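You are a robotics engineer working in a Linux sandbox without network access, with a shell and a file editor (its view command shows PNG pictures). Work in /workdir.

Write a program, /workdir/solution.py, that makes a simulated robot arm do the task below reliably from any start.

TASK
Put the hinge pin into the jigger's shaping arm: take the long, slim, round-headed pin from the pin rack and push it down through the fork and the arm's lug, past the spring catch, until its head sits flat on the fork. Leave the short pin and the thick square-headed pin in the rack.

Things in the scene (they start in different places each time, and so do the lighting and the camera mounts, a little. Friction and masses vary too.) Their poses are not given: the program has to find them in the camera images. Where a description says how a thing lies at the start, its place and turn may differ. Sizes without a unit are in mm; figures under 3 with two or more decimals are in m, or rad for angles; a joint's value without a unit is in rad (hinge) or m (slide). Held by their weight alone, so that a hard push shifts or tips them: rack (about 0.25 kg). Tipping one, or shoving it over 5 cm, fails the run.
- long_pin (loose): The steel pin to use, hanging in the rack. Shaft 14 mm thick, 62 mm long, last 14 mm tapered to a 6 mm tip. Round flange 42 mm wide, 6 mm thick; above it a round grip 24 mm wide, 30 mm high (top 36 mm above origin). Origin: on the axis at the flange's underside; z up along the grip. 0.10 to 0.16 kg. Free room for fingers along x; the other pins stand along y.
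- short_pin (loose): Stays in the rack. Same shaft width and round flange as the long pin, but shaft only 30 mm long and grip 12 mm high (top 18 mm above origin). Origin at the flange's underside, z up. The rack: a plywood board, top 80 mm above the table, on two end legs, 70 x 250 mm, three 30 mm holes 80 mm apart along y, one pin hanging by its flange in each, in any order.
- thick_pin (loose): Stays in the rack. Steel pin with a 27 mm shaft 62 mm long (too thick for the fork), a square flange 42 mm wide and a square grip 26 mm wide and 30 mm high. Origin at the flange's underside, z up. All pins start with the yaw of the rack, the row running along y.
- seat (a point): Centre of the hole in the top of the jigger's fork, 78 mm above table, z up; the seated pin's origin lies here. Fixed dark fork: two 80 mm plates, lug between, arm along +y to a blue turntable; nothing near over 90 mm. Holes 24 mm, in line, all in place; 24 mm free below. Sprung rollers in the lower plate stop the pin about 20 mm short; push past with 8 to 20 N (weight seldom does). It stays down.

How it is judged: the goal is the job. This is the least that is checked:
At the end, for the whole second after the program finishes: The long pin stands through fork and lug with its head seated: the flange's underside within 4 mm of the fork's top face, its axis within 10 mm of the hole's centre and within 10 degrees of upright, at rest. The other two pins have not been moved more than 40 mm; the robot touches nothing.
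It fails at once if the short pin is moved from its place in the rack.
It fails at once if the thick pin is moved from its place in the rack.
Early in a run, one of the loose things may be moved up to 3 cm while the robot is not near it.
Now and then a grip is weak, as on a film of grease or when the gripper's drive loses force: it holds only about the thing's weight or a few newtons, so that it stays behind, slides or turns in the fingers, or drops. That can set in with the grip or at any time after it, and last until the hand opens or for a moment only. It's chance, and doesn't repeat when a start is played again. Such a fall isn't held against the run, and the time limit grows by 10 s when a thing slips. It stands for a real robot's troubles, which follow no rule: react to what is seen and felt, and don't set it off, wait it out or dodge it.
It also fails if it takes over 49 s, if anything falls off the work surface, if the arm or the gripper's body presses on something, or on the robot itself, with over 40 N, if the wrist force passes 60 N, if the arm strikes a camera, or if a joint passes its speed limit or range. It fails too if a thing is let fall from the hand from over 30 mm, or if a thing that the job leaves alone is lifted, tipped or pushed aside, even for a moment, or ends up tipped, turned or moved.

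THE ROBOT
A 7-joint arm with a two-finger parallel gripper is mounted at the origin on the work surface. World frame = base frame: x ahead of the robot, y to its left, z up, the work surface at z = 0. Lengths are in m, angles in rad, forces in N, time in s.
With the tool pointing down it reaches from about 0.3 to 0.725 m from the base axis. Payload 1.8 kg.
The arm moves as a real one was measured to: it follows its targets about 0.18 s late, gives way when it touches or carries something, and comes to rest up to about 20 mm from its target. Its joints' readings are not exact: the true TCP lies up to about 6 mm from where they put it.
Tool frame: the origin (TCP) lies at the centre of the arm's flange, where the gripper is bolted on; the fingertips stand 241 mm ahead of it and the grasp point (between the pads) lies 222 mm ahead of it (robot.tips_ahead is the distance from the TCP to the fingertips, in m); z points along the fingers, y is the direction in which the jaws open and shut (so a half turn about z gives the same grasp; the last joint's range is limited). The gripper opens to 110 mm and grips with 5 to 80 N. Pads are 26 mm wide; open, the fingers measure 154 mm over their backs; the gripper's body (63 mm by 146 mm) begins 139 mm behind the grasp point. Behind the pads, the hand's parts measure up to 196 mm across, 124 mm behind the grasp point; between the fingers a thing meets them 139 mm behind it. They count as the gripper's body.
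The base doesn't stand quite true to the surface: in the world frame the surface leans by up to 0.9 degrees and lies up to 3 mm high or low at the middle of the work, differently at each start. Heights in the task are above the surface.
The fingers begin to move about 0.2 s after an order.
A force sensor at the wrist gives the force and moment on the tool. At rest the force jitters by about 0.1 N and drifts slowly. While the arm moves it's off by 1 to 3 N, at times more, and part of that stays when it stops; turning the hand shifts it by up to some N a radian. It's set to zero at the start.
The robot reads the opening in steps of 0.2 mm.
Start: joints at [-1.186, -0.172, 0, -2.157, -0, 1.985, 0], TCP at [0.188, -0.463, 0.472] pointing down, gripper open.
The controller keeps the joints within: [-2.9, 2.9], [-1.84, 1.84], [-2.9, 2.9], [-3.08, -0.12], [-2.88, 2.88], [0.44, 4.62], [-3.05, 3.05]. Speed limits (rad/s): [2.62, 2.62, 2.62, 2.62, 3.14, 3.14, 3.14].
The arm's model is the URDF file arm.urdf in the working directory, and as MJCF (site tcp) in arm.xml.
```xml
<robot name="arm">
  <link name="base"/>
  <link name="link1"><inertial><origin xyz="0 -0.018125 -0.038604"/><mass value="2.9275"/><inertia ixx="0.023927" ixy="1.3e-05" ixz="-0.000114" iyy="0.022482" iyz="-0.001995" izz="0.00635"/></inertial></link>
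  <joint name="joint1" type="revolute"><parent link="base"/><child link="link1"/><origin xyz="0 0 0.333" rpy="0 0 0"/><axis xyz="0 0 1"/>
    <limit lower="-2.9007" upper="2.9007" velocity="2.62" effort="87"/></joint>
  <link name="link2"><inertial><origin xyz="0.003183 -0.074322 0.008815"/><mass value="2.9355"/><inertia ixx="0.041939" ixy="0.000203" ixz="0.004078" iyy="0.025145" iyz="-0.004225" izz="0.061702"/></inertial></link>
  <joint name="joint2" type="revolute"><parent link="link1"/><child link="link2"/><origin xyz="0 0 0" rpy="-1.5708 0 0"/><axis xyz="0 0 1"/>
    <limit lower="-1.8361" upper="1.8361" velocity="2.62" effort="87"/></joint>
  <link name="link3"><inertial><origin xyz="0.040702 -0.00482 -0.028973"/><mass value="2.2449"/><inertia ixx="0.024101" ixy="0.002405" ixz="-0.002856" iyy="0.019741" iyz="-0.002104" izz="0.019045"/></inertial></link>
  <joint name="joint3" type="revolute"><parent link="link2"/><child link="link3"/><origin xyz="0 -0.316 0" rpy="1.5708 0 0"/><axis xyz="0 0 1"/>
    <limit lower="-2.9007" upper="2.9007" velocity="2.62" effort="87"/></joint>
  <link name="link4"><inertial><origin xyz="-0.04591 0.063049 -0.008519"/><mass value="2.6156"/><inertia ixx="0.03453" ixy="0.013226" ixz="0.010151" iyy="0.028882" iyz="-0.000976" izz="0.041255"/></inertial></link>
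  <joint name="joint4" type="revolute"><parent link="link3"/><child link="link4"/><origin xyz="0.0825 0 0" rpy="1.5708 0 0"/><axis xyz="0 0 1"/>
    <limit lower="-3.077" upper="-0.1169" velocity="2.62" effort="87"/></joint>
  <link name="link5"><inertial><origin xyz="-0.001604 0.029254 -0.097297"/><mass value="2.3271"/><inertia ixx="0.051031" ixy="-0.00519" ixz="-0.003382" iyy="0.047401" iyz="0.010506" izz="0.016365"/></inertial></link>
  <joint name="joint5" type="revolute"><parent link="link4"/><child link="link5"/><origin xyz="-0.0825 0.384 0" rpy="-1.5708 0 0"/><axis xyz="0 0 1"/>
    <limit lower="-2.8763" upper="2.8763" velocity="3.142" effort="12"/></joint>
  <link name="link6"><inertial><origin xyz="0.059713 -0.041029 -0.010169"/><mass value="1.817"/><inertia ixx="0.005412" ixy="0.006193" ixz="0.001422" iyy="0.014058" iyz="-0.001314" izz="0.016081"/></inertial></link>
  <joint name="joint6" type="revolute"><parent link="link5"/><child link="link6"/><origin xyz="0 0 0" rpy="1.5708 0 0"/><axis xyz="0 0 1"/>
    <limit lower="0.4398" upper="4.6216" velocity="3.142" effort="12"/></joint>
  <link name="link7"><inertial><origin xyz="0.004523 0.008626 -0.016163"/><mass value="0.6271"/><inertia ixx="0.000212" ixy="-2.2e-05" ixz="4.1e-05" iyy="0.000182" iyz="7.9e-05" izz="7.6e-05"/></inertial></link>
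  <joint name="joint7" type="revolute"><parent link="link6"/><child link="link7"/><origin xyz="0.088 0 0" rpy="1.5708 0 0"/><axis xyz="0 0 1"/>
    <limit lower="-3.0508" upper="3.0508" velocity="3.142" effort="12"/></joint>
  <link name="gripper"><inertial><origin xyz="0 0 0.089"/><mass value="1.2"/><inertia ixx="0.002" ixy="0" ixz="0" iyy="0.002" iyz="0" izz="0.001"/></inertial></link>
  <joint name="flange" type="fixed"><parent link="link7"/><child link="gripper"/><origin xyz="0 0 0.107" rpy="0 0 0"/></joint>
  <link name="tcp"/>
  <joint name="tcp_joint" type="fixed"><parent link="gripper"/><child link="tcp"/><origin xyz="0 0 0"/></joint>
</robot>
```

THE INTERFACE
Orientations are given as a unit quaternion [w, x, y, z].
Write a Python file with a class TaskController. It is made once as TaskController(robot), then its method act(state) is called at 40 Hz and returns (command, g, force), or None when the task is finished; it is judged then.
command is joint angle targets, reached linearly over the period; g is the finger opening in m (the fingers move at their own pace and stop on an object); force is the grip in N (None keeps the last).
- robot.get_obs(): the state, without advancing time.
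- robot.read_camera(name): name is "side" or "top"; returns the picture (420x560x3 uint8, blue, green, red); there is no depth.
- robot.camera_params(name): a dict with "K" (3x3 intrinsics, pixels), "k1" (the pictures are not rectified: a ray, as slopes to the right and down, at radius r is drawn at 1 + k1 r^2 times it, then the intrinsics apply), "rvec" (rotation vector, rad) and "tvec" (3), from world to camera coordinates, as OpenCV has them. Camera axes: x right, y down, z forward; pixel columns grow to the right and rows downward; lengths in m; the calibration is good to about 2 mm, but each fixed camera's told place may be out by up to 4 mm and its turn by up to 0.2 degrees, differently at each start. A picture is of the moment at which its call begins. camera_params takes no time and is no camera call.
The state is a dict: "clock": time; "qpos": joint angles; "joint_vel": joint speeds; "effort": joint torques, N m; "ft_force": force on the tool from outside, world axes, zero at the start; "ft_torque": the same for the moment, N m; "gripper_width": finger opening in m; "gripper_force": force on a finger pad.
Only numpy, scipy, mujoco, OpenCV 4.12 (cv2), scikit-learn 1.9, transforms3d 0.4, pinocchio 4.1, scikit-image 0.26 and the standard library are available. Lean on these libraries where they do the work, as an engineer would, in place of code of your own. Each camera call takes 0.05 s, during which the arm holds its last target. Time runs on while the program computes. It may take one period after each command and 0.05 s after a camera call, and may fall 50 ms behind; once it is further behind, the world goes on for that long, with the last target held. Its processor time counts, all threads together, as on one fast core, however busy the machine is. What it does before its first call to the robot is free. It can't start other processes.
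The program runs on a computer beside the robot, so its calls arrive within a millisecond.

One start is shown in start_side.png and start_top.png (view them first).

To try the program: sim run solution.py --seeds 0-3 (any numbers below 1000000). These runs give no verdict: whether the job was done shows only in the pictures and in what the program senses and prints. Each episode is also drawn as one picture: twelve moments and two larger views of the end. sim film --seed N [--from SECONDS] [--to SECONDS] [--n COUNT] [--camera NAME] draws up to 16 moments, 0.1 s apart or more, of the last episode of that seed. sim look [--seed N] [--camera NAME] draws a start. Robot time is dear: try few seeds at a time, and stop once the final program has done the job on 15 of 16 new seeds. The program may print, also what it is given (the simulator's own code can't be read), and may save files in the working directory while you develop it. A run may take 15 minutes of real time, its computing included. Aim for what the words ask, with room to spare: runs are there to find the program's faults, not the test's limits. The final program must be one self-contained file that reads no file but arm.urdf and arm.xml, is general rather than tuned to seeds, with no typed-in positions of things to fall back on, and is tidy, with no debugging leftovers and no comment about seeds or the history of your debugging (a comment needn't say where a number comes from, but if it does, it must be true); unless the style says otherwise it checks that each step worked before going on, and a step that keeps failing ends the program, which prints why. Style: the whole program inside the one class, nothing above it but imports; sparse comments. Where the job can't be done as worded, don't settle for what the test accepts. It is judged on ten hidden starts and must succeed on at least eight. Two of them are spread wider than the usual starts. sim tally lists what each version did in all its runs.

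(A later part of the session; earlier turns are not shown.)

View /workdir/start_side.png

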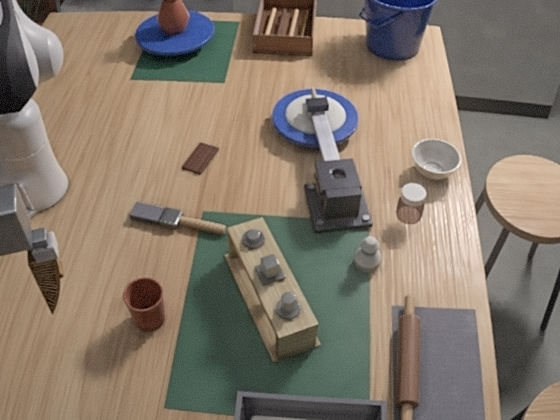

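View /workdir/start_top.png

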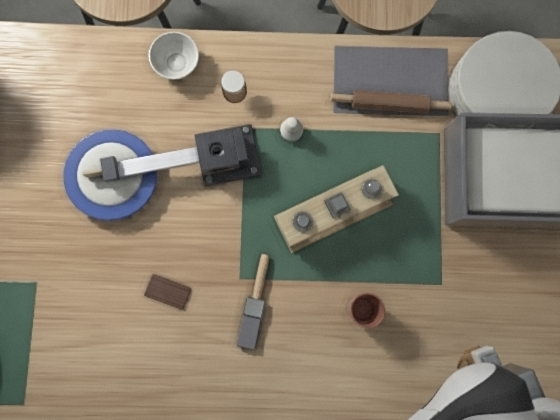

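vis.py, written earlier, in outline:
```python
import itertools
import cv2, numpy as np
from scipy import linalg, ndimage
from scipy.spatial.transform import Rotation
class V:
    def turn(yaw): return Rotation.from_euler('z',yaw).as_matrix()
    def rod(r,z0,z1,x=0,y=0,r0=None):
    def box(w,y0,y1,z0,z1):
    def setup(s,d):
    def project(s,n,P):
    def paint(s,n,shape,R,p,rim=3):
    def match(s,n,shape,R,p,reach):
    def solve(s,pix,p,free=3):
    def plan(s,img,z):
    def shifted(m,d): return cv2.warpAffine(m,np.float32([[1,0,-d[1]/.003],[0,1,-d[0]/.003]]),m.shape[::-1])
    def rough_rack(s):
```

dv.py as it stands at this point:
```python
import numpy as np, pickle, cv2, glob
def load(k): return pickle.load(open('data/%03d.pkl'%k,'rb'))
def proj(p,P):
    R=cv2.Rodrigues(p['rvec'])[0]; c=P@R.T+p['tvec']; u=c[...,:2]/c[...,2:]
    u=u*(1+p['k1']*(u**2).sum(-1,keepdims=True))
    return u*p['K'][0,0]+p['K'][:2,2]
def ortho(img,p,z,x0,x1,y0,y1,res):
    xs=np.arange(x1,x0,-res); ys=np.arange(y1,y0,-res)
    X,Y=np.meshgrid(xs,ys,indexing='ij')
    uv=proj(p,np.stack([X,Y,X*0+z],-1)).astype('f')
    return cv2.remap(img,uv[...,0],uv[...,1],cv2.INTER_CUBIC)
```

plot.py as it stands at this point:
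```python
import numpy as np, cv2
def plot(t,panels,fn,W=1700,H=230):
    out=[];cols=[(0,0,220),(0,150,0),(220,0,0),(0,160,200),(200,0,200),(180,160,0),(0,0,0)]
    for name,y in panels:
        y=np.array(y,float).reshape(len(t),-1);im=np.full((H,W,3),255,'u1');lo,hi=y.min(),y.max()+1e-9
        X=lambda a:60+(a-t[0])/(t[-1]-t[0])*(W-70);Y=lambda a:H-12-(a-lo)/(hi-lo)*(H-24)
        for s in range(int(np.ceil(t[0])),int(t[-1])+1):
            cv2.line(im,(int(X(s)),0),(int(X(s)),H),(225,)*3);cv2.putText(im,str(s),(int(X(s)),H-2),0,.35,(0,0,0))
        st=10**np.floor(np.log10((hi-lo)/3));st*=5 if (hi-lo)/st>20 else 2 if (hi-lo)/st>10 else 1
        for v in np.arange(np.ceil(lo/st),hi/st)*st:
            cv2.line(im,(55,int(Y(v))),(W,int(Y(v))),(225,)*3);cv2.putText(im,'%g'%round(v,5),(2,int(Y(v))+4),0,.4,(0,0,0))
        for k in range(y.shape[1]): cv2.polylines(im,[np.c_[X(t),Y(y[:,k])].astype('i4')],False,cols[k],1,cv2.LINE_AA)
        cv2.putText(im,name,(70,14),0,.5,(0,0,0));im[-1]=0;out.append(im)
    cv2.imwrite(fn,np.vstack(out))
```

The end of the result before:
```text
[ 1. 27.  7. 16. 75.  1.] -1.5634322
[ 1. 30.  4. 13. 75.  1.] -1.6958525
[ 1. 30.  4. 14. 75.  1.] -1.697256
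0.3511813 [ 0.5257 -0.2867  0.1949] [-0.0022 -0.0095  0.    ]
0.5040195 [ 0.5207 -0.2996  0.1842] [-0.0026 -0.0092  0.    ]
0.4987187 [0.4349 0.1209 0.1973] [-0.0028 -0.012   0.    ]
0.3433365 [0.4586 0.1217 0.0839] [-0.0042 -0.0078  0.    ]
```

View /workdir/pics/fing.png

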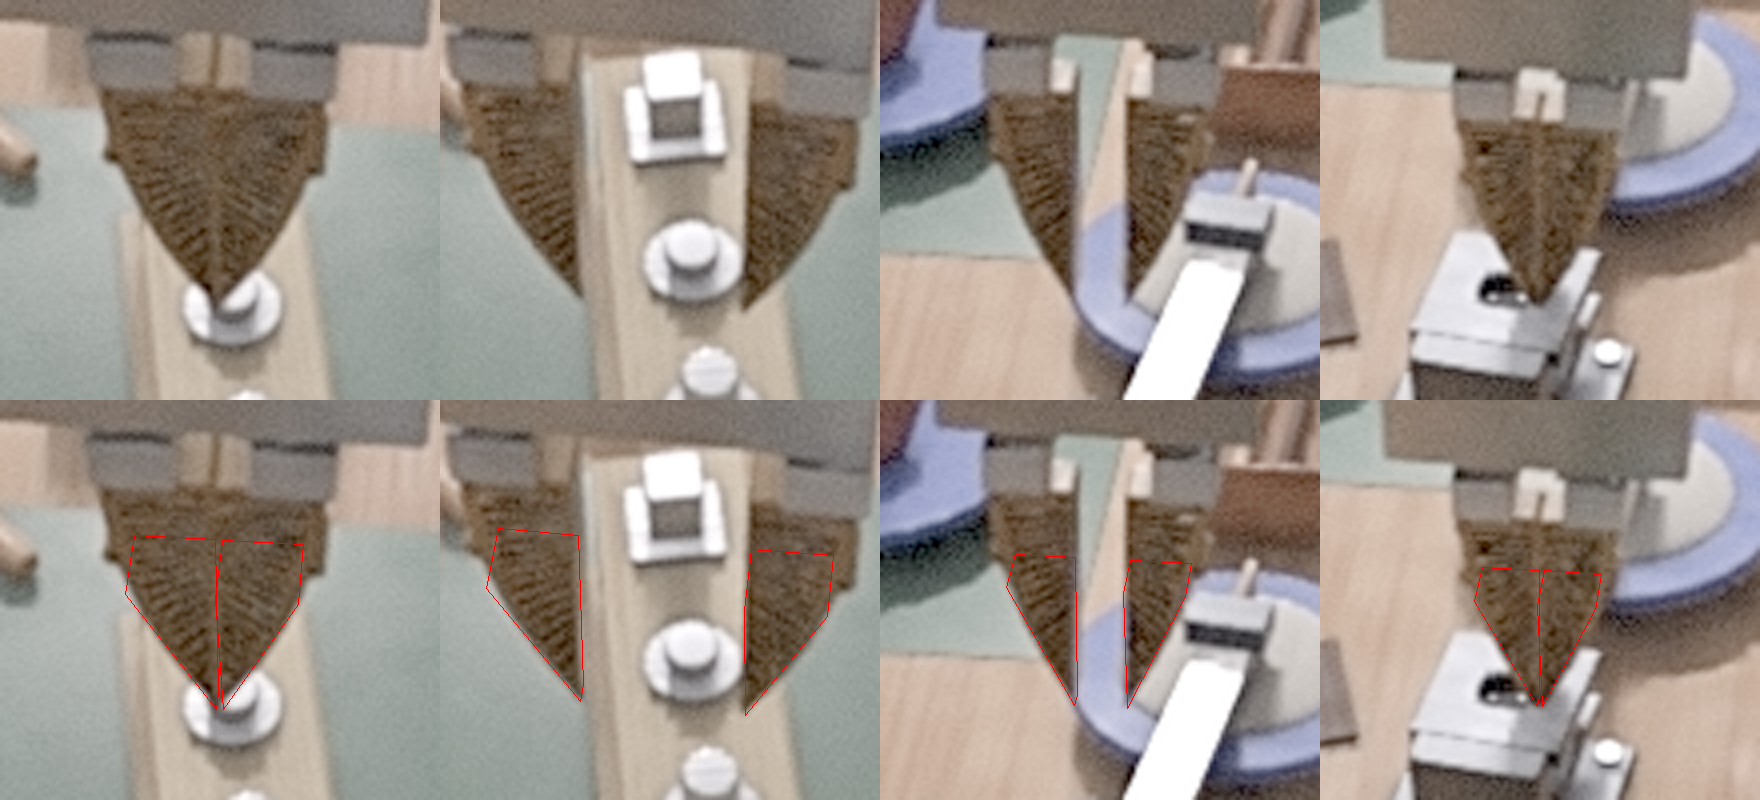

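```bash
cd /workdir; cat > t4.py <<'E'
from vis import *
from dv import load
v=V()
K=dict(long=[v.rod(21,0,6),v.rod(12,6,36)],short=[v.rod(21,0,6),v.rod(12,6,18)],thick=[v.box(42,-21,21,0,6),v.box(26,-13,13,6,36)])
np.set_printoptions(precision=2,suppress=True,linewidth=200)
op=V.paint
for rim in (3,5):
 for lw in (.15,.08,.03):
  V.paint=lambda s,*a: op(s,*a,rim=rim)
  M=[]
  for k in range(12):
    v.setup(load(k))
    for n in v.feat: v.feat[n][...,0]*=lw/.15
    sc,yaw,c=v.rough_rack()
    R=v.turn(yaw);S=np.zeros((3,3,2))
    for i in range(3):
        for j,kk in enumerate(K):
            S[i,j]=[v.match(n,K[kk],R,c+(i-1)*.08*R[:,1],8)[0] for n in ('top','side')]
    S=-np.log(1-S)
    o=sorted(((sum(S[i,j].sum() for i,j in enumerate(pm)),pm) for pm in itertools.permutations(range(3))),reverse=True)
    M.append((o[0][0]-o[1][0],''.join(map(str,o[0][1]))))
  print(rim,lw,np.array([m[0] for m in M]),' '.join(m[1] for m in M))
E
OMP_NUM_THREADS=1 python3 t4.py
```

```text
3 0.15 [1.54 1.41 1.42 0.51 1.49 0.44 0.75 1.6  1.72 1.15 0.74 1.91] 012 021 102 120 021 021 021 021 012 021 102 210
3 0.08 [1.44 1.42 1.36 0.58 1.46 0.66 0.89 1.46 1.57 1.28 1.06 1.68] 012 021 102 120 021 021 021 021 012 021 102 210
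3 0.03 [1.26 1.39 1.32 0.59 1.4  0.81 0.98 1.35 1.31 1.14 1.18 1.38] 012 021 102 120 021 021 021 021 012 021 102 210
5 0.15 [1.43 1.28 1.33 0.56 1.58 0.54 0.79 1.52 1.57 1.08 0.75 1.7 ] 012 021 102 120 021 021 021 021 012 021 102 210
5 0.08 [1.46 1.4  1.37 0.63 1.69 0.84 0.96 1.52 1.54 1.3  1.1  1.59] 012 021 102 120 021 021 021 021 012 021 102 210
5 0.03 [1.33 1.33 1.36 0.58 1.6  0.86 1.06 1.45 1.37 1.17 1.11 1.39] 012 021 102 120 021 021 021 021 012 021 102 210
```

```bash
cd /workdir; cat > solution.py <<'E'
import itertools
from collections import deque

import cv2
import mujoco
import numpy as np
from scipy import linalg, optimize
from scipy.spatial.transform import Rotation


class TaskController:
    """Moves the long pin from the rack into the jigger's fork.

    The job is a generator that yields once per control period. Hand poses are those of the point
    between the fingertips, with z up the fingers and x along the jaws' travel.
    """

    DT = 0.025
    UP = np.array([0.0, 0.0, 1.0])
    HAND = np.array([[0.0, -1, 0], [-1, 0, 0], [0, 0, -1]])
    CELL = 0.003
    RACK_Z, SEAT_Z, PITCH = 0.080, 0.078, 0.080
    FLANGE, HEAD, SHAFT, GRIP = 0.006, 0.036, 0.062, 0.024
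    CARRY_Z = 0.205
    OPEN, SQUEEZE, PUSH = 0.06, 60.0, 27.0

    class Failure(Exception):
        pass

    def __init__(self, robot):
        self.robot = robot
        cv2.setNumThreads(1)
        self.model = mujoco.MjModel.from_xml_path("arm.xml")
        self.data = mujoco.MjData(self.model)
        rod, box = self.rod, self.box
        self.heads = [[rod(21, 0, 6), rod(12, 6, 36)],
                      [rod(21, 0, 6), rod(12, 6, 18)],
                      [box(42, -21, 21, 0, 6), box(26, -13, 13, 6, 36)]]
        self.fork = [box(115, -83, 44, -78, -68),
                     *[rod(7, -68, -64, x, y) for x in (-47, 47) for y in (-67, 33)],
                     box(32, 40, 90, -22, -12), box(68, -59, -40, -68, -4),
                     box(80, -40, 40, -4, 0), rod(13.5, 0, 0)]
        self.cameras, self.pictures, self.features = {}, {}, {}
        for name in ("top", "side"):
            c = robot.camera_params(name)
            R, t = Rotation.from_rotvec(c["rvec"]).as_matrix(), np.ravel(c["tvec"])
            self.cameras[name] = dict(K=np.asarray(c["K"]), k1=c["k1"], R=R, t=t, eye=-R.T @ t)
        self.q = np.array(robot.get_obs()["qpos"])
        self.p, self.R = self.forward(self.q)
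        self.park = self.p.copy(), self.R.copy()
        self.sent = deque([self.park] * 3, 3)
        self.due_p, self.due_R = self.park
        self.trim, self.servo = np.zeros(6), np.ones(6)
        self.forces = deque(maxlen=8)
        self.jaws = self.OPEN
        self.job = self.run()

    def act(self, state):
        self.state = state
        self.at_p, self.at_R = self.forward(state["qpos"])
        self.forces.append(np.array(state["ft_force"]))
        try:
            next(self.job)
        except StopIteration:
            return None
        except self.Failure as reason:
            print("Stopped:", reason)
            return None
        return self.track(), self.jaws, self.SQUEEZE

    # ---- the job ----

    def run(self):
        self.survey()
        yield from self.pick()
        yield from self.insert()
        yield from self.leave()

    def pick(self):
        R = self.turn(self.rack_yaw)
        self.jaws = self.OPEN
        yield from self.move(self.pin + 0.12 * self.UP, R)
        yield from self.move(self.pin + 0.06 * self.UP, speed=0.1)
        yield from self.settle()
        self.look("side")
        score, mark = self.match("side", self.heads[0], R, self.pin, 8)
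        off = self.finger_offset()
        pin = self.on_level("side", mark, self.pin) - off
        self.note("pick", score=score, dm=mark - self.pin_mark, off=off, corr=pin - self.pin)
        pin[1] = self.pin[1]
        yield from self.move(pin + 0.06 * self.UP)
        yield from self.settle()
        yield from self.move(pin + 0.022 * self.UP, speed=0.06)
        yield from self.settle()
        yield from self.close_to(self.GRIP + 0.004)
        hit = yield from self.probe(pin[2] - 0.012, 3.0, 0.015)
        self.note("touch", hit=hit, dz=self.at_p[2] - self.FLANGE - pin[2])
        self.held = self.at_p - self.pin
        yield from self.move(self.p + 0.001 * self.UP)
        yield from self.close_to(0.0)
        yield from self.wait(0.3)
        self.look("side")
        self.note("closed", w=self.state["gripper_width"], f=self.force(8))
        self.held = self.at_p - self.pin
        yield from self.move(np.r_[self.p[:2], self.CARRY_Z], speed=0.1)
        yield from self.settle()
        self.note("lifted", w=self.state["gripper_width"], f=self.force(8))

    def insert(self):
        goal = self.seat + self.held
        yield from self.move(np.r_[goal[:2], self.CARRY_Z])
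        yield from self.move(goal + (self.SHAFT + 0.02) * self.UP, speed=0.1)
        yield from self.settle()
        self.look("side")
        self.look("top")
        off = self.finger_offset()
        x = (self.on_level("side", self.seat_mark, self.seat) - off)[0]
        self.note("hover", off=off, dx=x - goal[0], f=self.force(8))
        goal[0] = x
        yield from self.move(goal + (self.SHAFT + 0.015) * self.UP)
        yield from self.settle()
        hit = yield from self.probe(goal[2] + 0.035, 5.0, 0.025, comply=True)
        self.note("entered", hit=hit, d=self.at_p - goal)
        hit = yield from self.probe(goal[2] - 0.02, self.PUSH, 0.025, comply=True)
        self.note("pushed", hit=hit, d=self.at_p - goal)

    def leave(self):
        yield from self.wait(0.3)
        self.jaws = self.OPEN
        yield from self.wait(0.5)
        yield from self.move(np.r_[self.p[:2], self.CARRY_Z], speed=0.15)
        yield from self.settle()
        self.look("side")
        self.look("top")
        self.note("left")

    def note(self, *a, **k):
        pass

    # ---- motion ----

    @staticmethod
    def turn(yaw):
        return Rotation.from_euler("z", yaw).as_matrix()

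    @staticmethod
    def between(R0, R1):
        return Rotation.from_matrix(R1 @ R0.T).as_rotvec()

    @staticmethod
    def turned(R, rotvec):
        return (Rotation.from_rotvec(rotvec) * Rotation.from_matrix(R)).as_matrix()

    def forward(self, q):
        self.data.qpos[:] = q
        mujoco.mj_kinematics(self.model, self.data)
        R = self.data.site("tcp").xmat.reshape(3, 3)
        return self.data.site("tcp").xpos + self.robot.tips_ahead * R[:, 2], R @ self.HAND

    def inverse(self, p, R, q):
        J = np.zeros((6, 7))
        low, high = self.model.jnt_range.T
        for _ in range(3):
            at_p, at_R = self.forward(q)
            mujoco.mj_comPos(self.model, self.data)
            mujoco.mj_jac(self.model, self.data, J[:3], J[3:], at_p, self.model.body("gripper").id)
            error = np.r_[p - at_p, self.between(at_R, R)]
            posture = -0.01 * q * (np.arange(7) == 2)
            step = J.T @ np.linalg.solve(J @ J.T + 1e-4 * np.eye(6), error - J @ posture)
            q = np.clip(q + posture + step, low + 0.05, high - 0.05)
        return q

    def track(self):
        """PI feedback on the gap between the hand and where a merely late hand would be."""
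        self.sent.append((self.p.copy(), self.R))
        p, R = self.sent[0]
        self.due_p = self.due_p + 0.15 * (p - self.due_p)
        self.due_R = self.turned(self.due_R, 0.15 * self.between(self.due_R, R))
        error = self.servo * np.r_[self.due_p - self.at_p, self.between(self.at_R, self.due_R)]
        limit = np.repeat([0.03, 0.1], 3)
        self.trim = np.clip(self.trim + 4.0 * self.DT * error, -limit, limit)
        lead = self.trim + np.clip(error, -limit, limit)
        q = self.inverse(self.p + lead[:3], self.turned(self.R, lead[3:]), self.q)
        self.q = self.q + (q - self.q) / max(1.0, np.abs(q - self.q).max() / (1.8 * self.DT))
        return self.q

    def force(self, count=2):
        return np.mean(list(self.forces)[-count:], axis=0)

    def wait(self, seconds):
        for _ in range(round(seconds / self.DT)):
            yield

    def move(self, p, R=None, speed=0.3):
        p0, R0 = self.p, self.R
        spin = np.zeros(3) if R is None else self.between(R0, R)
        seconds = 0.25 + max(np.linalg.norm(p - p0) / speed, np.linalg.norm(spin) / 0.9)
        for u in np.linspace(0, 1, int(seconds / self.DT) + 1)[1:]:
            s = u ** 3 * (10 - 15 * u + 6 * u * u)
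            self.p, self.R = p0 + s * (p - p0), self.turned(R0, s * spin)
            yield

    def settle(self, tolerance=0.001):
        calm = 0
        for _ in range(48):
            calm = calm + 1 if np.abs(self.p - self.at_p).max() < tolerance else 0
            if calm >= 4:
                return
            yield

    def close_to(self, width):
        while self.jaws > width:
            self.jaws = max(width, self.jaws - 0.06 * self.DT)
            yield
        yield from self.wait(0.2)

    def probe(self, floor, limit, speed, comply=False):
        """Lower the hand until it meets `limit` newtons (True) or reaches `floor` (False)."""
        if not hasattr(self, "tare") or limit < 10:
            self.tare = self.force(8)
        trim = self.trim[2]
        self.servo[2] = 0
        hit = False
        while self.at_p[2] > floor and self.at_p[2] - self.p[2] < 0.08:
            f = self.force() - self.tare
            if f[2] > limit:
                hit = True
                break
            side = np.sign(f[:2]) * np.maximum(np.abs(f[:2]) - 1.0, 0) * 0.0015 * comply
            self.p = self.p + np.r_[side, -speed] * self.DT
            yield
        if hit:
            self.p = np.r_[self.p[:2], self.at_p[2]]
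            yield from self.wait(0.2)
            self.due_p[2] = self.p[2]
        self.servo[2] = 1
        return hit

    # ---- vision ----

    @staticmethod
    def rod(radius, z0, z1, x=0, y=0, radius0=None):
        a = np.linspace(0, 2 * np.pi, 20, endpoint=False)
        return np.array([np.c_[x + r * np.cos(a), y + r * np.sin(a), np.full(20, z)]
                         for r, z in ((radius0 or radius, z0), (radius, z1))]) / 1000

    @staticmethod
    def box(width, y0, y1, z0, z1):
        w = width / 2
        return np.array([[(-w, y0, z), (w, y0, z), (w, y1, z), (-w, y1, z)] for z in (z0, z1)]) / 1000

    def fingers(self):
        w = 500 * self.state["gripper_width"] + 1
        return [np.array([[(s * w, -b, z), (s * (w + a), -b, z), (s * (w + a), b, z), (s * w, b, z)]
                          for a, b, z in ((0.5, 4, 0), (29, 14, 75))]) / 1000 for s in (-1, 1)]

    def look(self, name):
        picture = np.mean([self.robot.read_camera(name) for _ in range(2)], axis=0, dtype="f")
        b, g, r = cv2.split(picture)
        total = b + g + r + 20
        self.pictures[name] = picture
        self.features[name] = cv2.merge([0.08 * np.log(total), (r - b) / total, (g - (r + b) / 2) / total])

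    def project(self, name, points):
        c = self.cameras[name]
        q = points @ c["R"].T + c["t"]
        u = q[..., :2] / q[..., 2:]
        u = u * (1 + c["k1"] * (u ** 2).sum(-1, keepdims=True))
        return u @ c["K"][:2, :2].T + c["K"][:2, 2]

    def on_level(self, name, pixel, guess):
        fit = optimize.least_squares(lambda xy: self.project(name, np.r_[xy, guess[2]]) - pixel, guess[:2])
        return np.r_[fit.x, guess[2]]

    def triangulate(self, pixels, guess):
        return optimize.least_squares(
            lambda p: np.concatenate([self.project(n, p) - u for n, u in pixels.items()]), guess).x

    def paint(self, name, shape, R, p, rim=4):
        """Soft masks of the background and of each solid's side and end, as the camera sees them."""
        outlines = [self.project(name, solid @ R.T + p) for solid in shape]
        points = np.vstack([o.reshape(-1, 2) for o in outlines])
        corner = np.floor(points.min(0)).astype(int) - rim - 2
        size = np.ceil(points.max(0)).astype(int) + rim + 3 - corner
        labels = np.zeros(size[::-1] * 4, "u1")
        above = (self.cameras[name]["eye"] - p) @ R[:, 2] > 0
        for i, o in list(enumerate(outlines))[::1 if above else -1]:
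            o = np.round(((o - corner) * 4 + 1.5) * 16).astype("i4")
            cv2.fillConvexPoly(labels, cv2.convexHull(o.reshape(-1, 2)), 2 * i + 1, shift=4)
            cv2.fillConvexPoly(labels, o[int(above)], 2 * i + 2, shift=4)
        masks = np.dstack([cv2.resize((labels == i).astype("f"), tuple(size), interpolation=cv2.INTER_AREA)
                           for i in range(2 * len(shape) + 1)])
        disc = cv2.getStructuringElement(cv2.MORPH_ELLIPSE, (2 * rim + 1, 2 * rim + 1))
        v, u = np.nonzero(cv2.dilate((masks[..., 0] < 0.5).astype("u1"), disc))
        return cv2.GaussianBlur(masks, (5, 5), 0.6)[v, u], u + corner[0], v + corner[1]

    def match(self, name, shape, R, p, reach):
        """Slide the shape over the picture; return the share of the variance that one colour per
        face explains at the best place, and the pixel of the shape's origin there."""
        masks, u, v = self.paint(name, shape, R, p)
        image = self.features[name]
        k = np.arange(-reach, reach + 1)
        rows = np.clip(v[:, None, None] + k[:, None], 0, image.shape[0] - 1)
        columns = np.clip(u[:, None, None] + k, 0, image.shape[1] - 1)
        x = image.reshape(-1, 3).take(rows * image.shape[1] + columns, axis=0).reshape(len(u), -1)
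        x -= x.mean(0)
        explained, total = (np.einsum("ij,ij->j", a, a).reshape(len(k), len(k), 3).sum(2)
                            for a in (linalg.orth(masks, 1e-3).T @ x, x))
        score = explained / (total + 5e-5 * len(u))
        i, j = np.unravel_index(score[1:-1, 1:-1].argmax(), (len(k) - 2, len(k) - 2))
        peak = [np.clip(0.5 * (a - c) / min(a - 2 * b + c, -1e-9), -1, 1)
                for a, b, c in (score[i + 1, j:j + 3], score[i:i + 3, j + 1])]
        return float(score[i + 1, j + 1]), self.project(name, p) + k[[j + 1, i + 1]] + peak

    def match_both(self, shape, R, p, reach):
        found = {name: self.match(name, shape, R, p, reach) for name in self.cameras}
        return (np.mean([-np.log(1 - score) for score, _ in found.values()]),
                {name: pixel for name, (_, pixel) in found.items()})

    def plan_view(self, z):
        x, y = np.meshgrid(np.arange(0.2, 0.86, self.CELL), np.arange(-0.6, 0.6, self.CELL), indexing="ij")
        grid = np.dstack([x, y, np.full_like(x, z)])
        picture = self.pictures["top"]
        view = cv2.remap(picture, self.project("top", grid).astype("f"), None, cv2.INTER_LINEAR,
                         borderValue=cv2.mean(picture))
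        return view, grid.reshape(-1, 3)

    def shifted(self, view, offset):
        M = np.float32([[1, 0, -offset[1] / self.CELL], [0, 1, -offset[0] / self.CELL]])
        return cv2.warpAffine(view, M, view.shape[::-1])

    def find_rack(self):
        """Three grey spots in a row on wood."""
        view, grid = self.plan_view(self.RACK_Z + self.FLANGE)
        b, g, r = cv2.split(view)
        warm = cv2.GaussianBlur((r - b) / (r + g + b + 20), (0, 0), 1)
        inside = cv2.dilate(warm, cv2.getStructuringElement(cv2.MORPH_ELLIPSE, (7, 7)))
        around = np.sort([self.shifted(warm, 0.029 * self.turn(a)[:, 0]) for a in np.arange(12) * np.pi / 6], 0)[3]
        spot = cv2.GaussianBlur(cv2.dilate(around - inside, np.ones((3, 3))), (0, 0), 1)
        found = []
        for yaw in np.radians(np.arange(-90, 90, 3)):
            step = self.PITCH * self.turn(yaw)[:, 1]
            row = np.minimum(spot, np.minimum(self.shifted(spot, step), self.shifted(spot, -step)))
            found.append((row.max(), yaw, row.argmax()))
        _, yaw, cell = max(found)
        return grid[cell] - self.FLANGE * self.UP, yaw

    def find_fork(self):
        """A dark block at an arm's length from something blue, refined with the fork's shape."""
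        view, grid = self.plan_view(0.05)
        b, g, r = cv2.split(view)
        total = b + g + r + 20
        dark = np.clip(1 - total / np.median(total), 0, 0.6) * np.clip(1.5 - 20 * np.ptp(view, axis=2) / total, 0, 1)
        dark = cv2.blur(dark, (33, 33))
        blue = cv2.blur(((b - r) / total > 0.1).astype("f"), (61, 61))
        found = []
        for yaw in np.radians(np.arange(-180, 180, 3)):
            both = dark * (0.05 + self.shifted(blue, 0.245 * self.turn(yaw)[:, 1]))
            found.append((both.max(), yaw, both.argmax()))
        _, yaw, cell = max(found)
        p = np.r_[(grid[cell] + 0.02 * self.turn(yaw)[:, 1])[:2], self.SEAT_Z]
        p = self.on_level("top", self.match("top", self.fork, self.turn(yaw), p, 12)[1], p)
        for step in np.radians([5, 1.5]):
            yaw = max(yaw + step * np.arange(-2, 3), key=lambda a: self.match("top", self.fork, self.turn(a), p, 4)[0])
        score, pixels = self.match_both(self.fork, self.turn(yaw), p, 10)
        self.note("fork", score=score, yaw=yaw)
        return self.triangulate(pixels, p), yaw, pixels

    def survey(self):
        for name in self.cameras:
            self.look(name)
        self.seat, self.fork_yaw, seat_pixels = self.find_fork()
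        centre, yaw = self.find_rack()
        R = self.turn(yaw)
        slots = [centre + k * self.PITCH * R[:, 1] for k in (-1, 0, 1)]
        fits = [[self.match_both(head, R, slot, 9) for slot in slots] for head in self.heads]
        ranked = sorted(((sum(fit[i][0] for fit, i in zip(fits, order)), order)
                         for order in itertools.permutations(range(3))), reverse=True)
        order = ranked[0][1]
        pins = np.array([self.triangulate(fit[i][1], slots[i]) for fit, i in zip(fits, order)])
        row = pins[order.index(2)] - pins[order.index(0)]
        self.rack_yaw = np.arctan2(-row[0], row[1])
        pin_pixels = fits[0][order[0]][1]
        self.note("survey", order=order, score=ranked[0][0], margin=ranked[0][0] - ranked[1][0], pin=pins[0], seat=self.seat, yaw=self.rack_yaw)
        lift = 0.5 * (self.RACK_Z - pins[0, 2]) * self.UP
        self.pin = self.on_level("top", pin_pixels["top"], pins[0] + lift)
        self.seat = self.on_level("top", seat_pixels["top"], self.seat + lift)
        self.pin_mark, self.seat_mark = pin_pixels["side"], seat_pixels["side"]

    def finger_offset(self):
        """Where the side camera sees the fingertips, less where the joints put them."""
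        score, pixel = self.match("side", self.fingers(), self.at_R, self.at_p, 10)
        self.note("fingers", score=score)
        return self.on_level("side", pixel, self.at_p) - self.at_p
E
cat > harness.py <<'E'

import pickle, os, time
_Base = TaskController
class TaskController(_Base):
    def __init__(s, robot):
        s.log=[]; s.snaps=[]; s.state={'clock':0}
        super().__init__(robot)
        s.tag='%.4f'%s.cameras['top']['eye'][0]
        s.pars={n:robot.camera_params(n) for n in s.cameras}
    def note(s,what,**k):
        f=lambda v: np.array2string(np.asarray(v,float),precision=4,suppress_small=True) if not isinstance(v,(str,bool,tuple,type(None))) else v
        print('%5.1f'%s.state['clock'],what,' '.join('%s=%s'%(a,f(v)) for a,v in k.items()))
    def look(s,name):
        super().look(name)
        s.snaps.append(dict(t=s.state['clock'],name=name,pic=s.pictures[name].astype('u1'),p=s.at_p.copy(),R=s.at_R.copy(),w=s.state['gripper_width']))
    def dump(s):
        os.makedirs('logs',exist_ok=True)
        pickle.dump(dict(log=s.log,snaps=s.snaps,pars=s.pars,vars={k:v for k,v in vars(s).items() if isinstance(v,(np.ndarray,float))}),open('logs/%s.pkl'%s.tag,'wb'))
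    def act(s,st):
        if not s.log: print('log',s.tag)
        r=super().act(st)
        s.log.append(dict(st,p=s.p.copy(),a=s.at_p.copy(),due=s.due_p.copy(),rot=s.between(s.due_R,s.at_R),trim=s.trim.copy()))
        if r is None: s.dump()
        return r
E
cat > pl.py <<'E'
import pickle,sys;from plot import *
D=pickle.load(open('logs/%s.pkl'%sys.argv[1],'rb'));L=D['log']
if len(sys.argv)>2: L=[l for l in L if float(sys.argv[2])<l['clock']<float(sys.argv[3])]
G=lambda k:np.array([l[k] for l in L]);t=G('clock')
plot(t,[('z ref, act',np.c_[G('p')[:,2],G('a')[:,2]]*1e3),('a - due mm',np.clip((G('a')-G('due'))*1e3,-12,12)),('rot deg',np.degrees(G('rot'))),('F',G('ft_force')),('M',G('ft_torque')),('w',np.c_[G('gripper_width')*1e3,G('gripper_force')])],'pics/plot.png')
E
cat > sn.py <<'E'
import pickle,sys,cv2,numpy as np;from dv import proj
rows=[]
for tag in sys.argv[1:]:
    D=pickle.load(open('logs/%s.pkl'%tag,'rb'));o=[]
    for s in D['snaps'][2:][:9]:
        p=s['p'].copy();p[2]=min(p[2],.12);c=proj(D['pars'][s['name']],p)
        im=cv2.resize(cv2.getRectSubPix(s['pic'],(80,100),tuple(c)),None,fx=3,fy=3,interpolation=cv2.INTER_CUBIC);im=(255*(im/255)**.75).astype('u1')
        cv2.putText(im,'%.1f'%s['t'],(3,14),0,.5,(0,0,255));o.append(im)
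    rows.append(np.hstack(o))
W=max(r.shape[1] for r in rows)
cv2.imwrite('pics/snaps.png',np.vstack([np.pad(r,((0,0),(0,W-r.shape[1]),(0,0))) for r in rows]))
E
cat solution.py harness.py > dev.py; sim run dev.py --seeds 0-1
```

```text
seed 0: ran (27.36 s, 0.36 s of it while the program computed)
  peaks (forces smoothed over 0.04 s; joint_speed as a share of its limit): {'wrist_N': 26.59, 'joint_speed': 0.34}
  printed:
    log 0.3634
      0.0 fork score=1.4936 yaw=-0.1571
      0.0 survey order=(0, 1, 2) score=5.0653 margin=0.7985 pin=[ 0.5344 -0.2911  0.0802] seat=[0.4375 0.1219 0.0837] yaw=0.1933
      4.2 fingers score=0.5131
      4.2 pick score=0.8066 dm=[-0.0448 -0.107 ] off=[-0.0013 -0.0073  0.    ] corr=[-0.0027  0.0064  0.    ]
     10.0 touch hit=True dz=0.0041
     11.3 closed w=0.0206 f=[ 0.0413  0.4154 -0.3346]
     13.1 lifted w=0.0206 f=[ 0.1398 -0.1422 -1.3924]
     16.4 fingers score=0.4876
     16.4 hover off=[-0.0021 -0.0101  0.    ] dx=0.0002 f=[-0.5975  0.402  -1.4999]
     20.1 entered hit=False d=[-0.0002  0.0003  0.0345]
     23.3 pushed hit=True d=[-0.0003  0.0007 -0.003 ]
     25.9 left 
seed 1: ran (24.97 s, 0.29 s of it while the program computed)
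  peaks (forces smoothed over 0.04 s; joint_speed as a share of its limit): {'wrist_N': 26.62, 'joint_speed': 0.48}
  printed:
    log 0.3637
      0.0 fork score=1.4003 yaw=0.2705
      0.0 survey order=(2, 0, 1) score=4.7946 margin=0.3725 pin=[ 0.4482 -0.0986  0.0654] seat=[0.6426 0.1272 0.0628] yaw=-0.2372
      4.3 fingers score=0.3723
      4.3 pick score=0.6172 dm=[0.1322 0.5364] off=[-0.0163  0.0158  0.    ] corr=[ 0.02   -0.0228  0.    ]
      9.4 touch hit=True dz=0.0102
     10.6 closed w=0.0205 f=[-2.4596  0.7997  2.2413]
     12.5 lifted w=0.0205 f=[-0.059  -0.0597 -0.938 ]
     15.5 fingers score=0.412
     15.5 hover off=[ 0.0173 -0.0082  0.    ] dx=-0.0337 f=[ 0.1633 -0.4668 -1.2622]
     18.4 entered hit=True d=[-0.      0.0002  0.0614]
     20.8 pushed hit=True d=[-0.0033 -0.0006  0.0613]
     23.5 left 
seed 0 drawn, picture: /workdir/pics/film_15_0.png
seed 1 drawn, picture: /workdir/pics/film_15_1.png
2 run
```

```bash
cd /workdir; python3 pl.py 0.3634; python3 sn.py 0.3634 0.3637
```

View /workdir/pics/plot.png

View /workdir/pics/snaps.png

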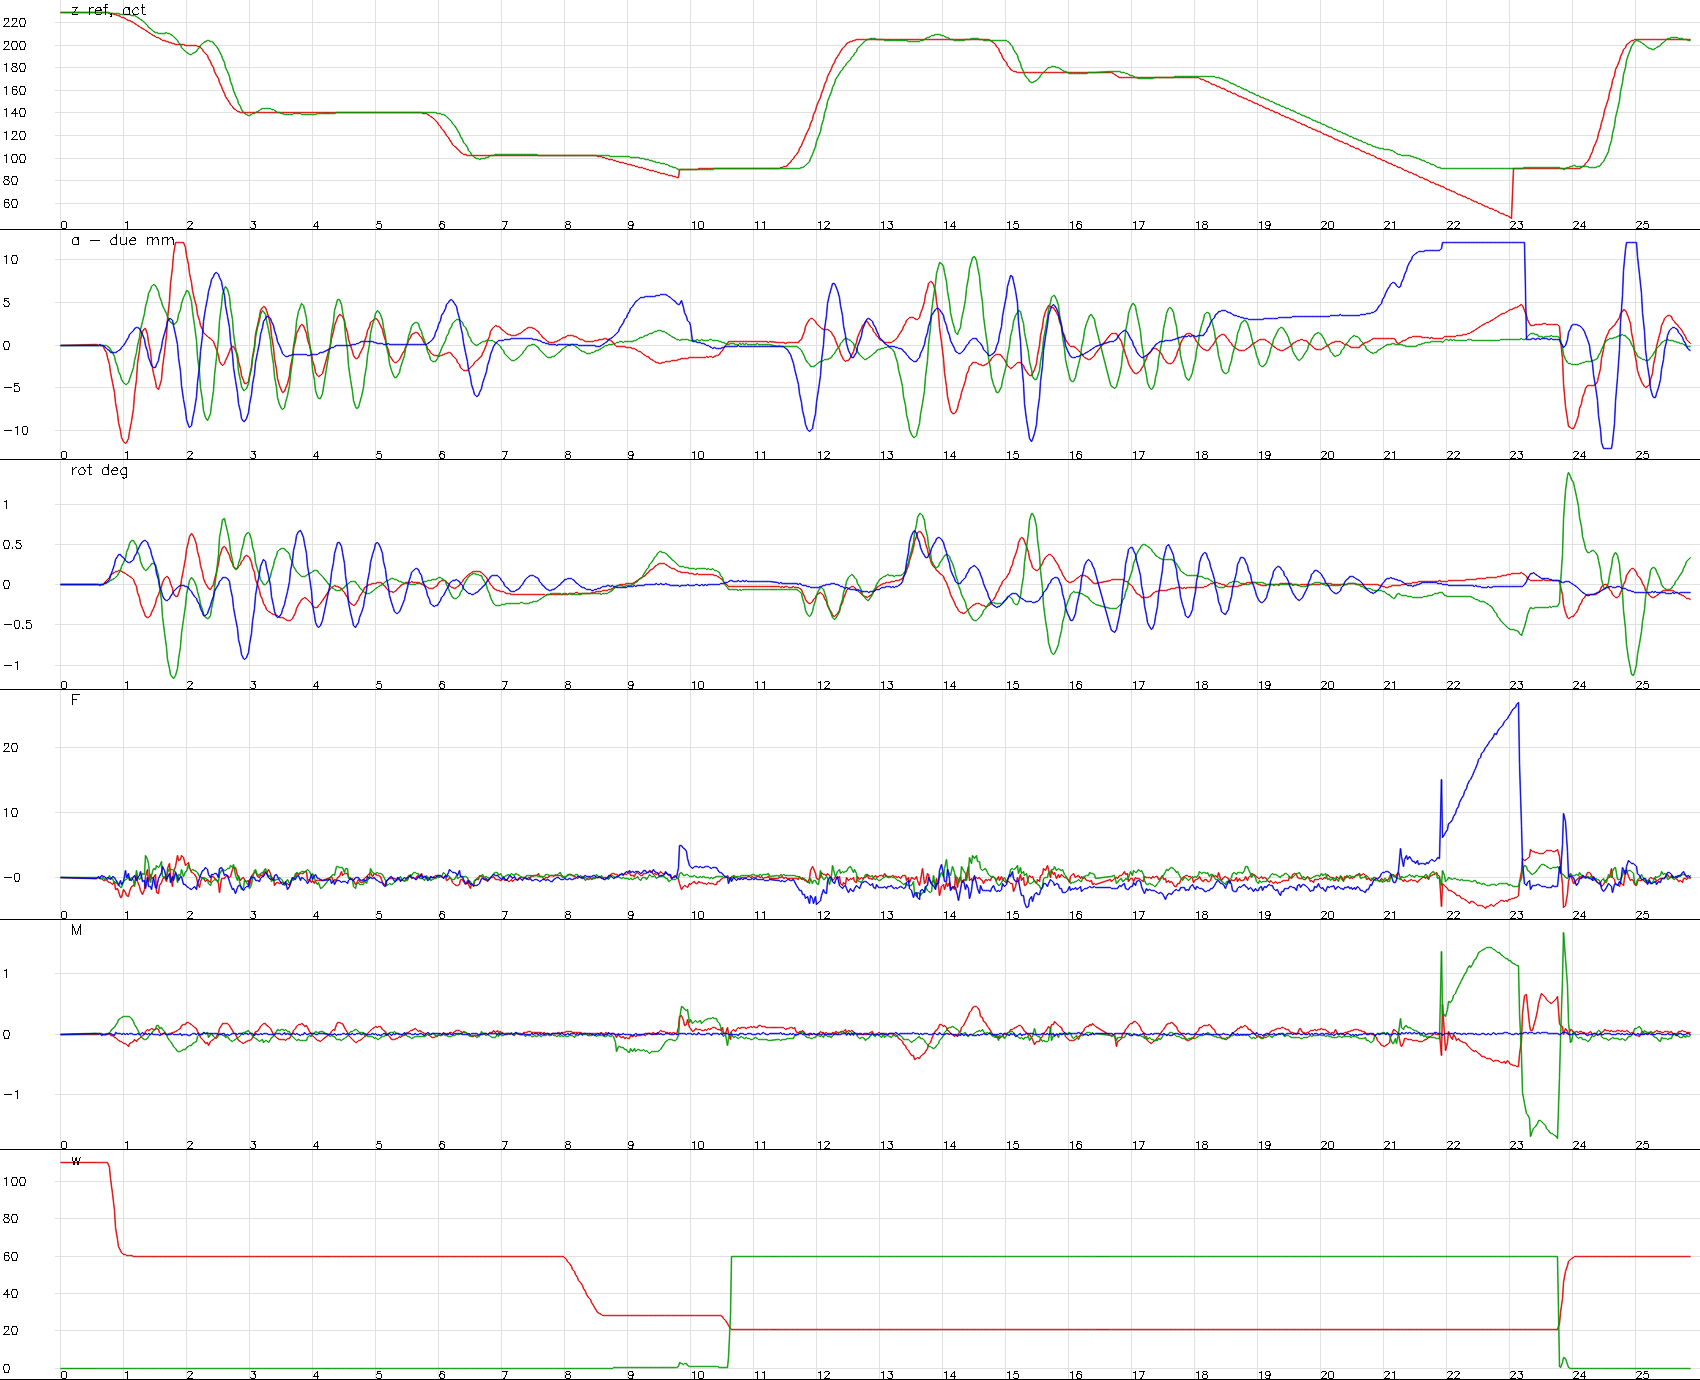

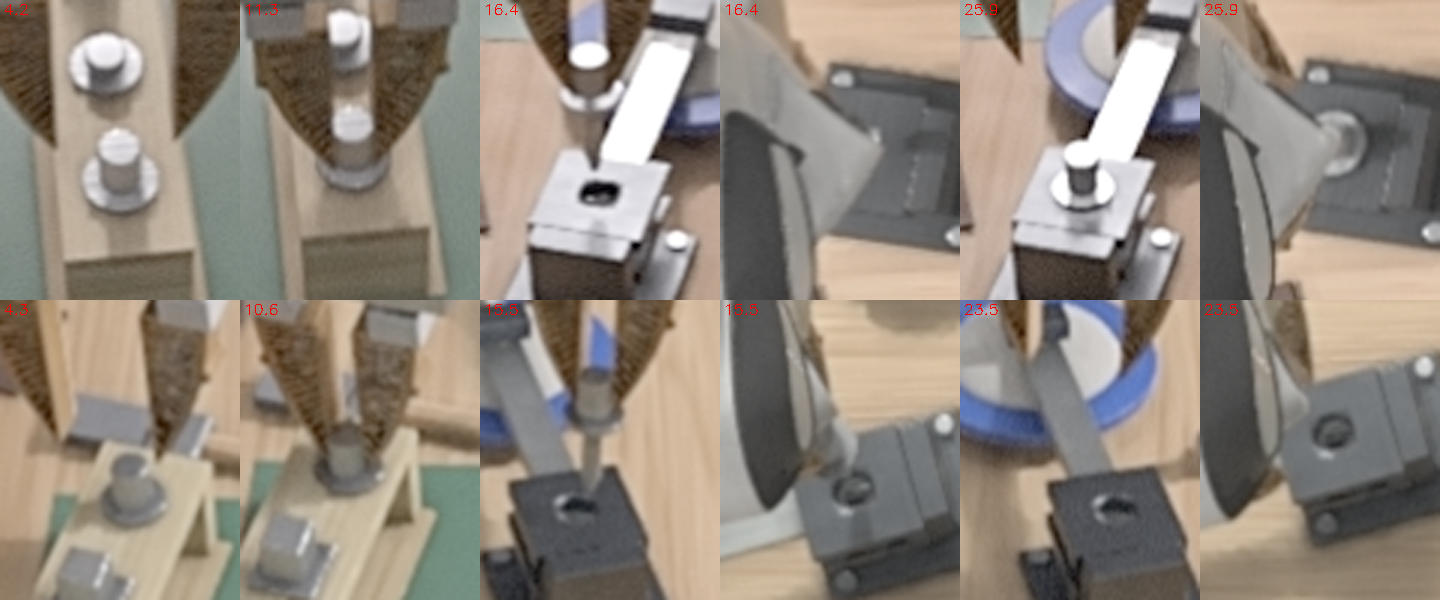

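```bash
cd /workdir; cat > t5.py <<'E'
import pickle,cv2,numpy as np;from dv import proj
rows=[[],[],[]]
for tag in ('0.3634','0.3637'):
    D=pickle.load(open('logs/%s.pkl'%tag,'rb'))
    for s in D['snaps'][2:]:
        if s['name']!='side' or s['t']>20: continue
        c=proj(D['pars']['side'],s['p']);im=cv2.resize(cv2.getRectSubPix(s['pic'],(96,100),tuple(c-[0,15])),None,fx=3,fy=3,interpolation=cv2.INTER_CUBIC)
        b,g,r=cv2.split(im.astype('f'));t=b+g+r+20
        rows[0].append(im);rows[1].append(cv2.cvtColor(np.clip((r-b)/t*700,0,255).astype('u1'),8));rows[2].append(cv2.cvtColor(np.clip((g-b)/t*1400,0,255).astype('u1'),8))
cv2.imwrite('pics/fing.png',np.vstack([np.hstack(r) for r in rows]))
E
python3 t5.py
cat > ident.py <<'E'
import pickle,numpy as np,mujoco
np.set_printoptions(precision=2,suppress=True,linewidth=200)
L,_=pickle.load(open('probe.pkl','rb'));m=mujoco.MjModel.from_xml_path('arm.xml');d=mujoco.MjData(m)
t=np.array([l['clock'] for l in L]);C=np.array([l['cmd'] for l in L])
from scipy.optimize import least_squares
def simulate(x,cmdf,T,q0):
    pass
Q=np.array([l['qpos'] for l in L])
for lag in (0,.025,.05,.075,.1,.125,.15):
    A=[];y=[]
    for i,l in enumerate(L):
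        d.qpos[:]=l['qpos'];d.qvel[:]=l['joint_vel'];mujoco.mj_forward(m,d);J=np.zeros((6,7));mujoco.mj_jacSite(m,d,J[:3],J[3:],0)
        e=np.array([np.interp(t[i]-lag,t,C[:,j]) for j in range(7)])-l['qpos'];v=l['joint_vel']
        A.append(np.c_[J[:3].T@J[:3]@e,J[3:].T@J[3:]@e,-J[:3].T@J[:3]@v,-J[3:].T@J[3:]@v,np.diag(e),-np.diag(v),np.eye(7)]);y.append(l['effort']-d.qfrc_bias)
    A=np.vstack(A);y=np.concatenate(y);x=np.linalg.lstsq(A,y,rcond=None)[0];print(lag,np.std(A@x-y).round(3),x[:18])
E
python3 ident.py
```

View /workdir/pics/fing.png

```text
0 0.46 [227.64   4.07  37.85  -0.3    2.69  29.39  14.75  16.68  39.46  21.43   3.99   1.43   7.     1.09   4.55   1.58   2.88   0.9 ]
0.025 0.369 [265.57   6.36  39.21   0.05  11.7   31.71  20.96  20.32  38.91  22.68   5.16   2.88   7.44   2.08   5.46   1.79   2.85   1.06]
0.05 0.264 [309.32   9.61  39.5    0.44  23.4   32.9   28.81  24.1   37.27  23.6    6.53   4.3    7.57   3.13   6.27   1.65   2.67   1.22]
0.075 0.156 [357.03  13.68  38.07   0.79  34.39  32.34  38.08  27.27  34.68  24.13   7.78   5.07   7.31   4.07   6.75   1.16   2.34   1.3 ]
0.1 0.117 [401.91  17.87  34.07   0.95  40.35  30.22  48.31  29.02  31.75  24.29   8.2    4.83   6.72   4.62   6.72   0.39   1.86   1.22]
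0.125 0.209 [434.35  21.27  27.14   0.84  39.23  27.61  58.09  28.9   29.29  24.17   7.26   3.73   5.98   4.41   6.16  -0.63   1.27   0.99]
0.15 0.327 [448.99  23.29  17.95   0.49  32.92  25.35  65.39  27.2   27.79  23.86   5.41   2.4    5.2    3.28   5.2   -1.84   0.62   0.71]
```

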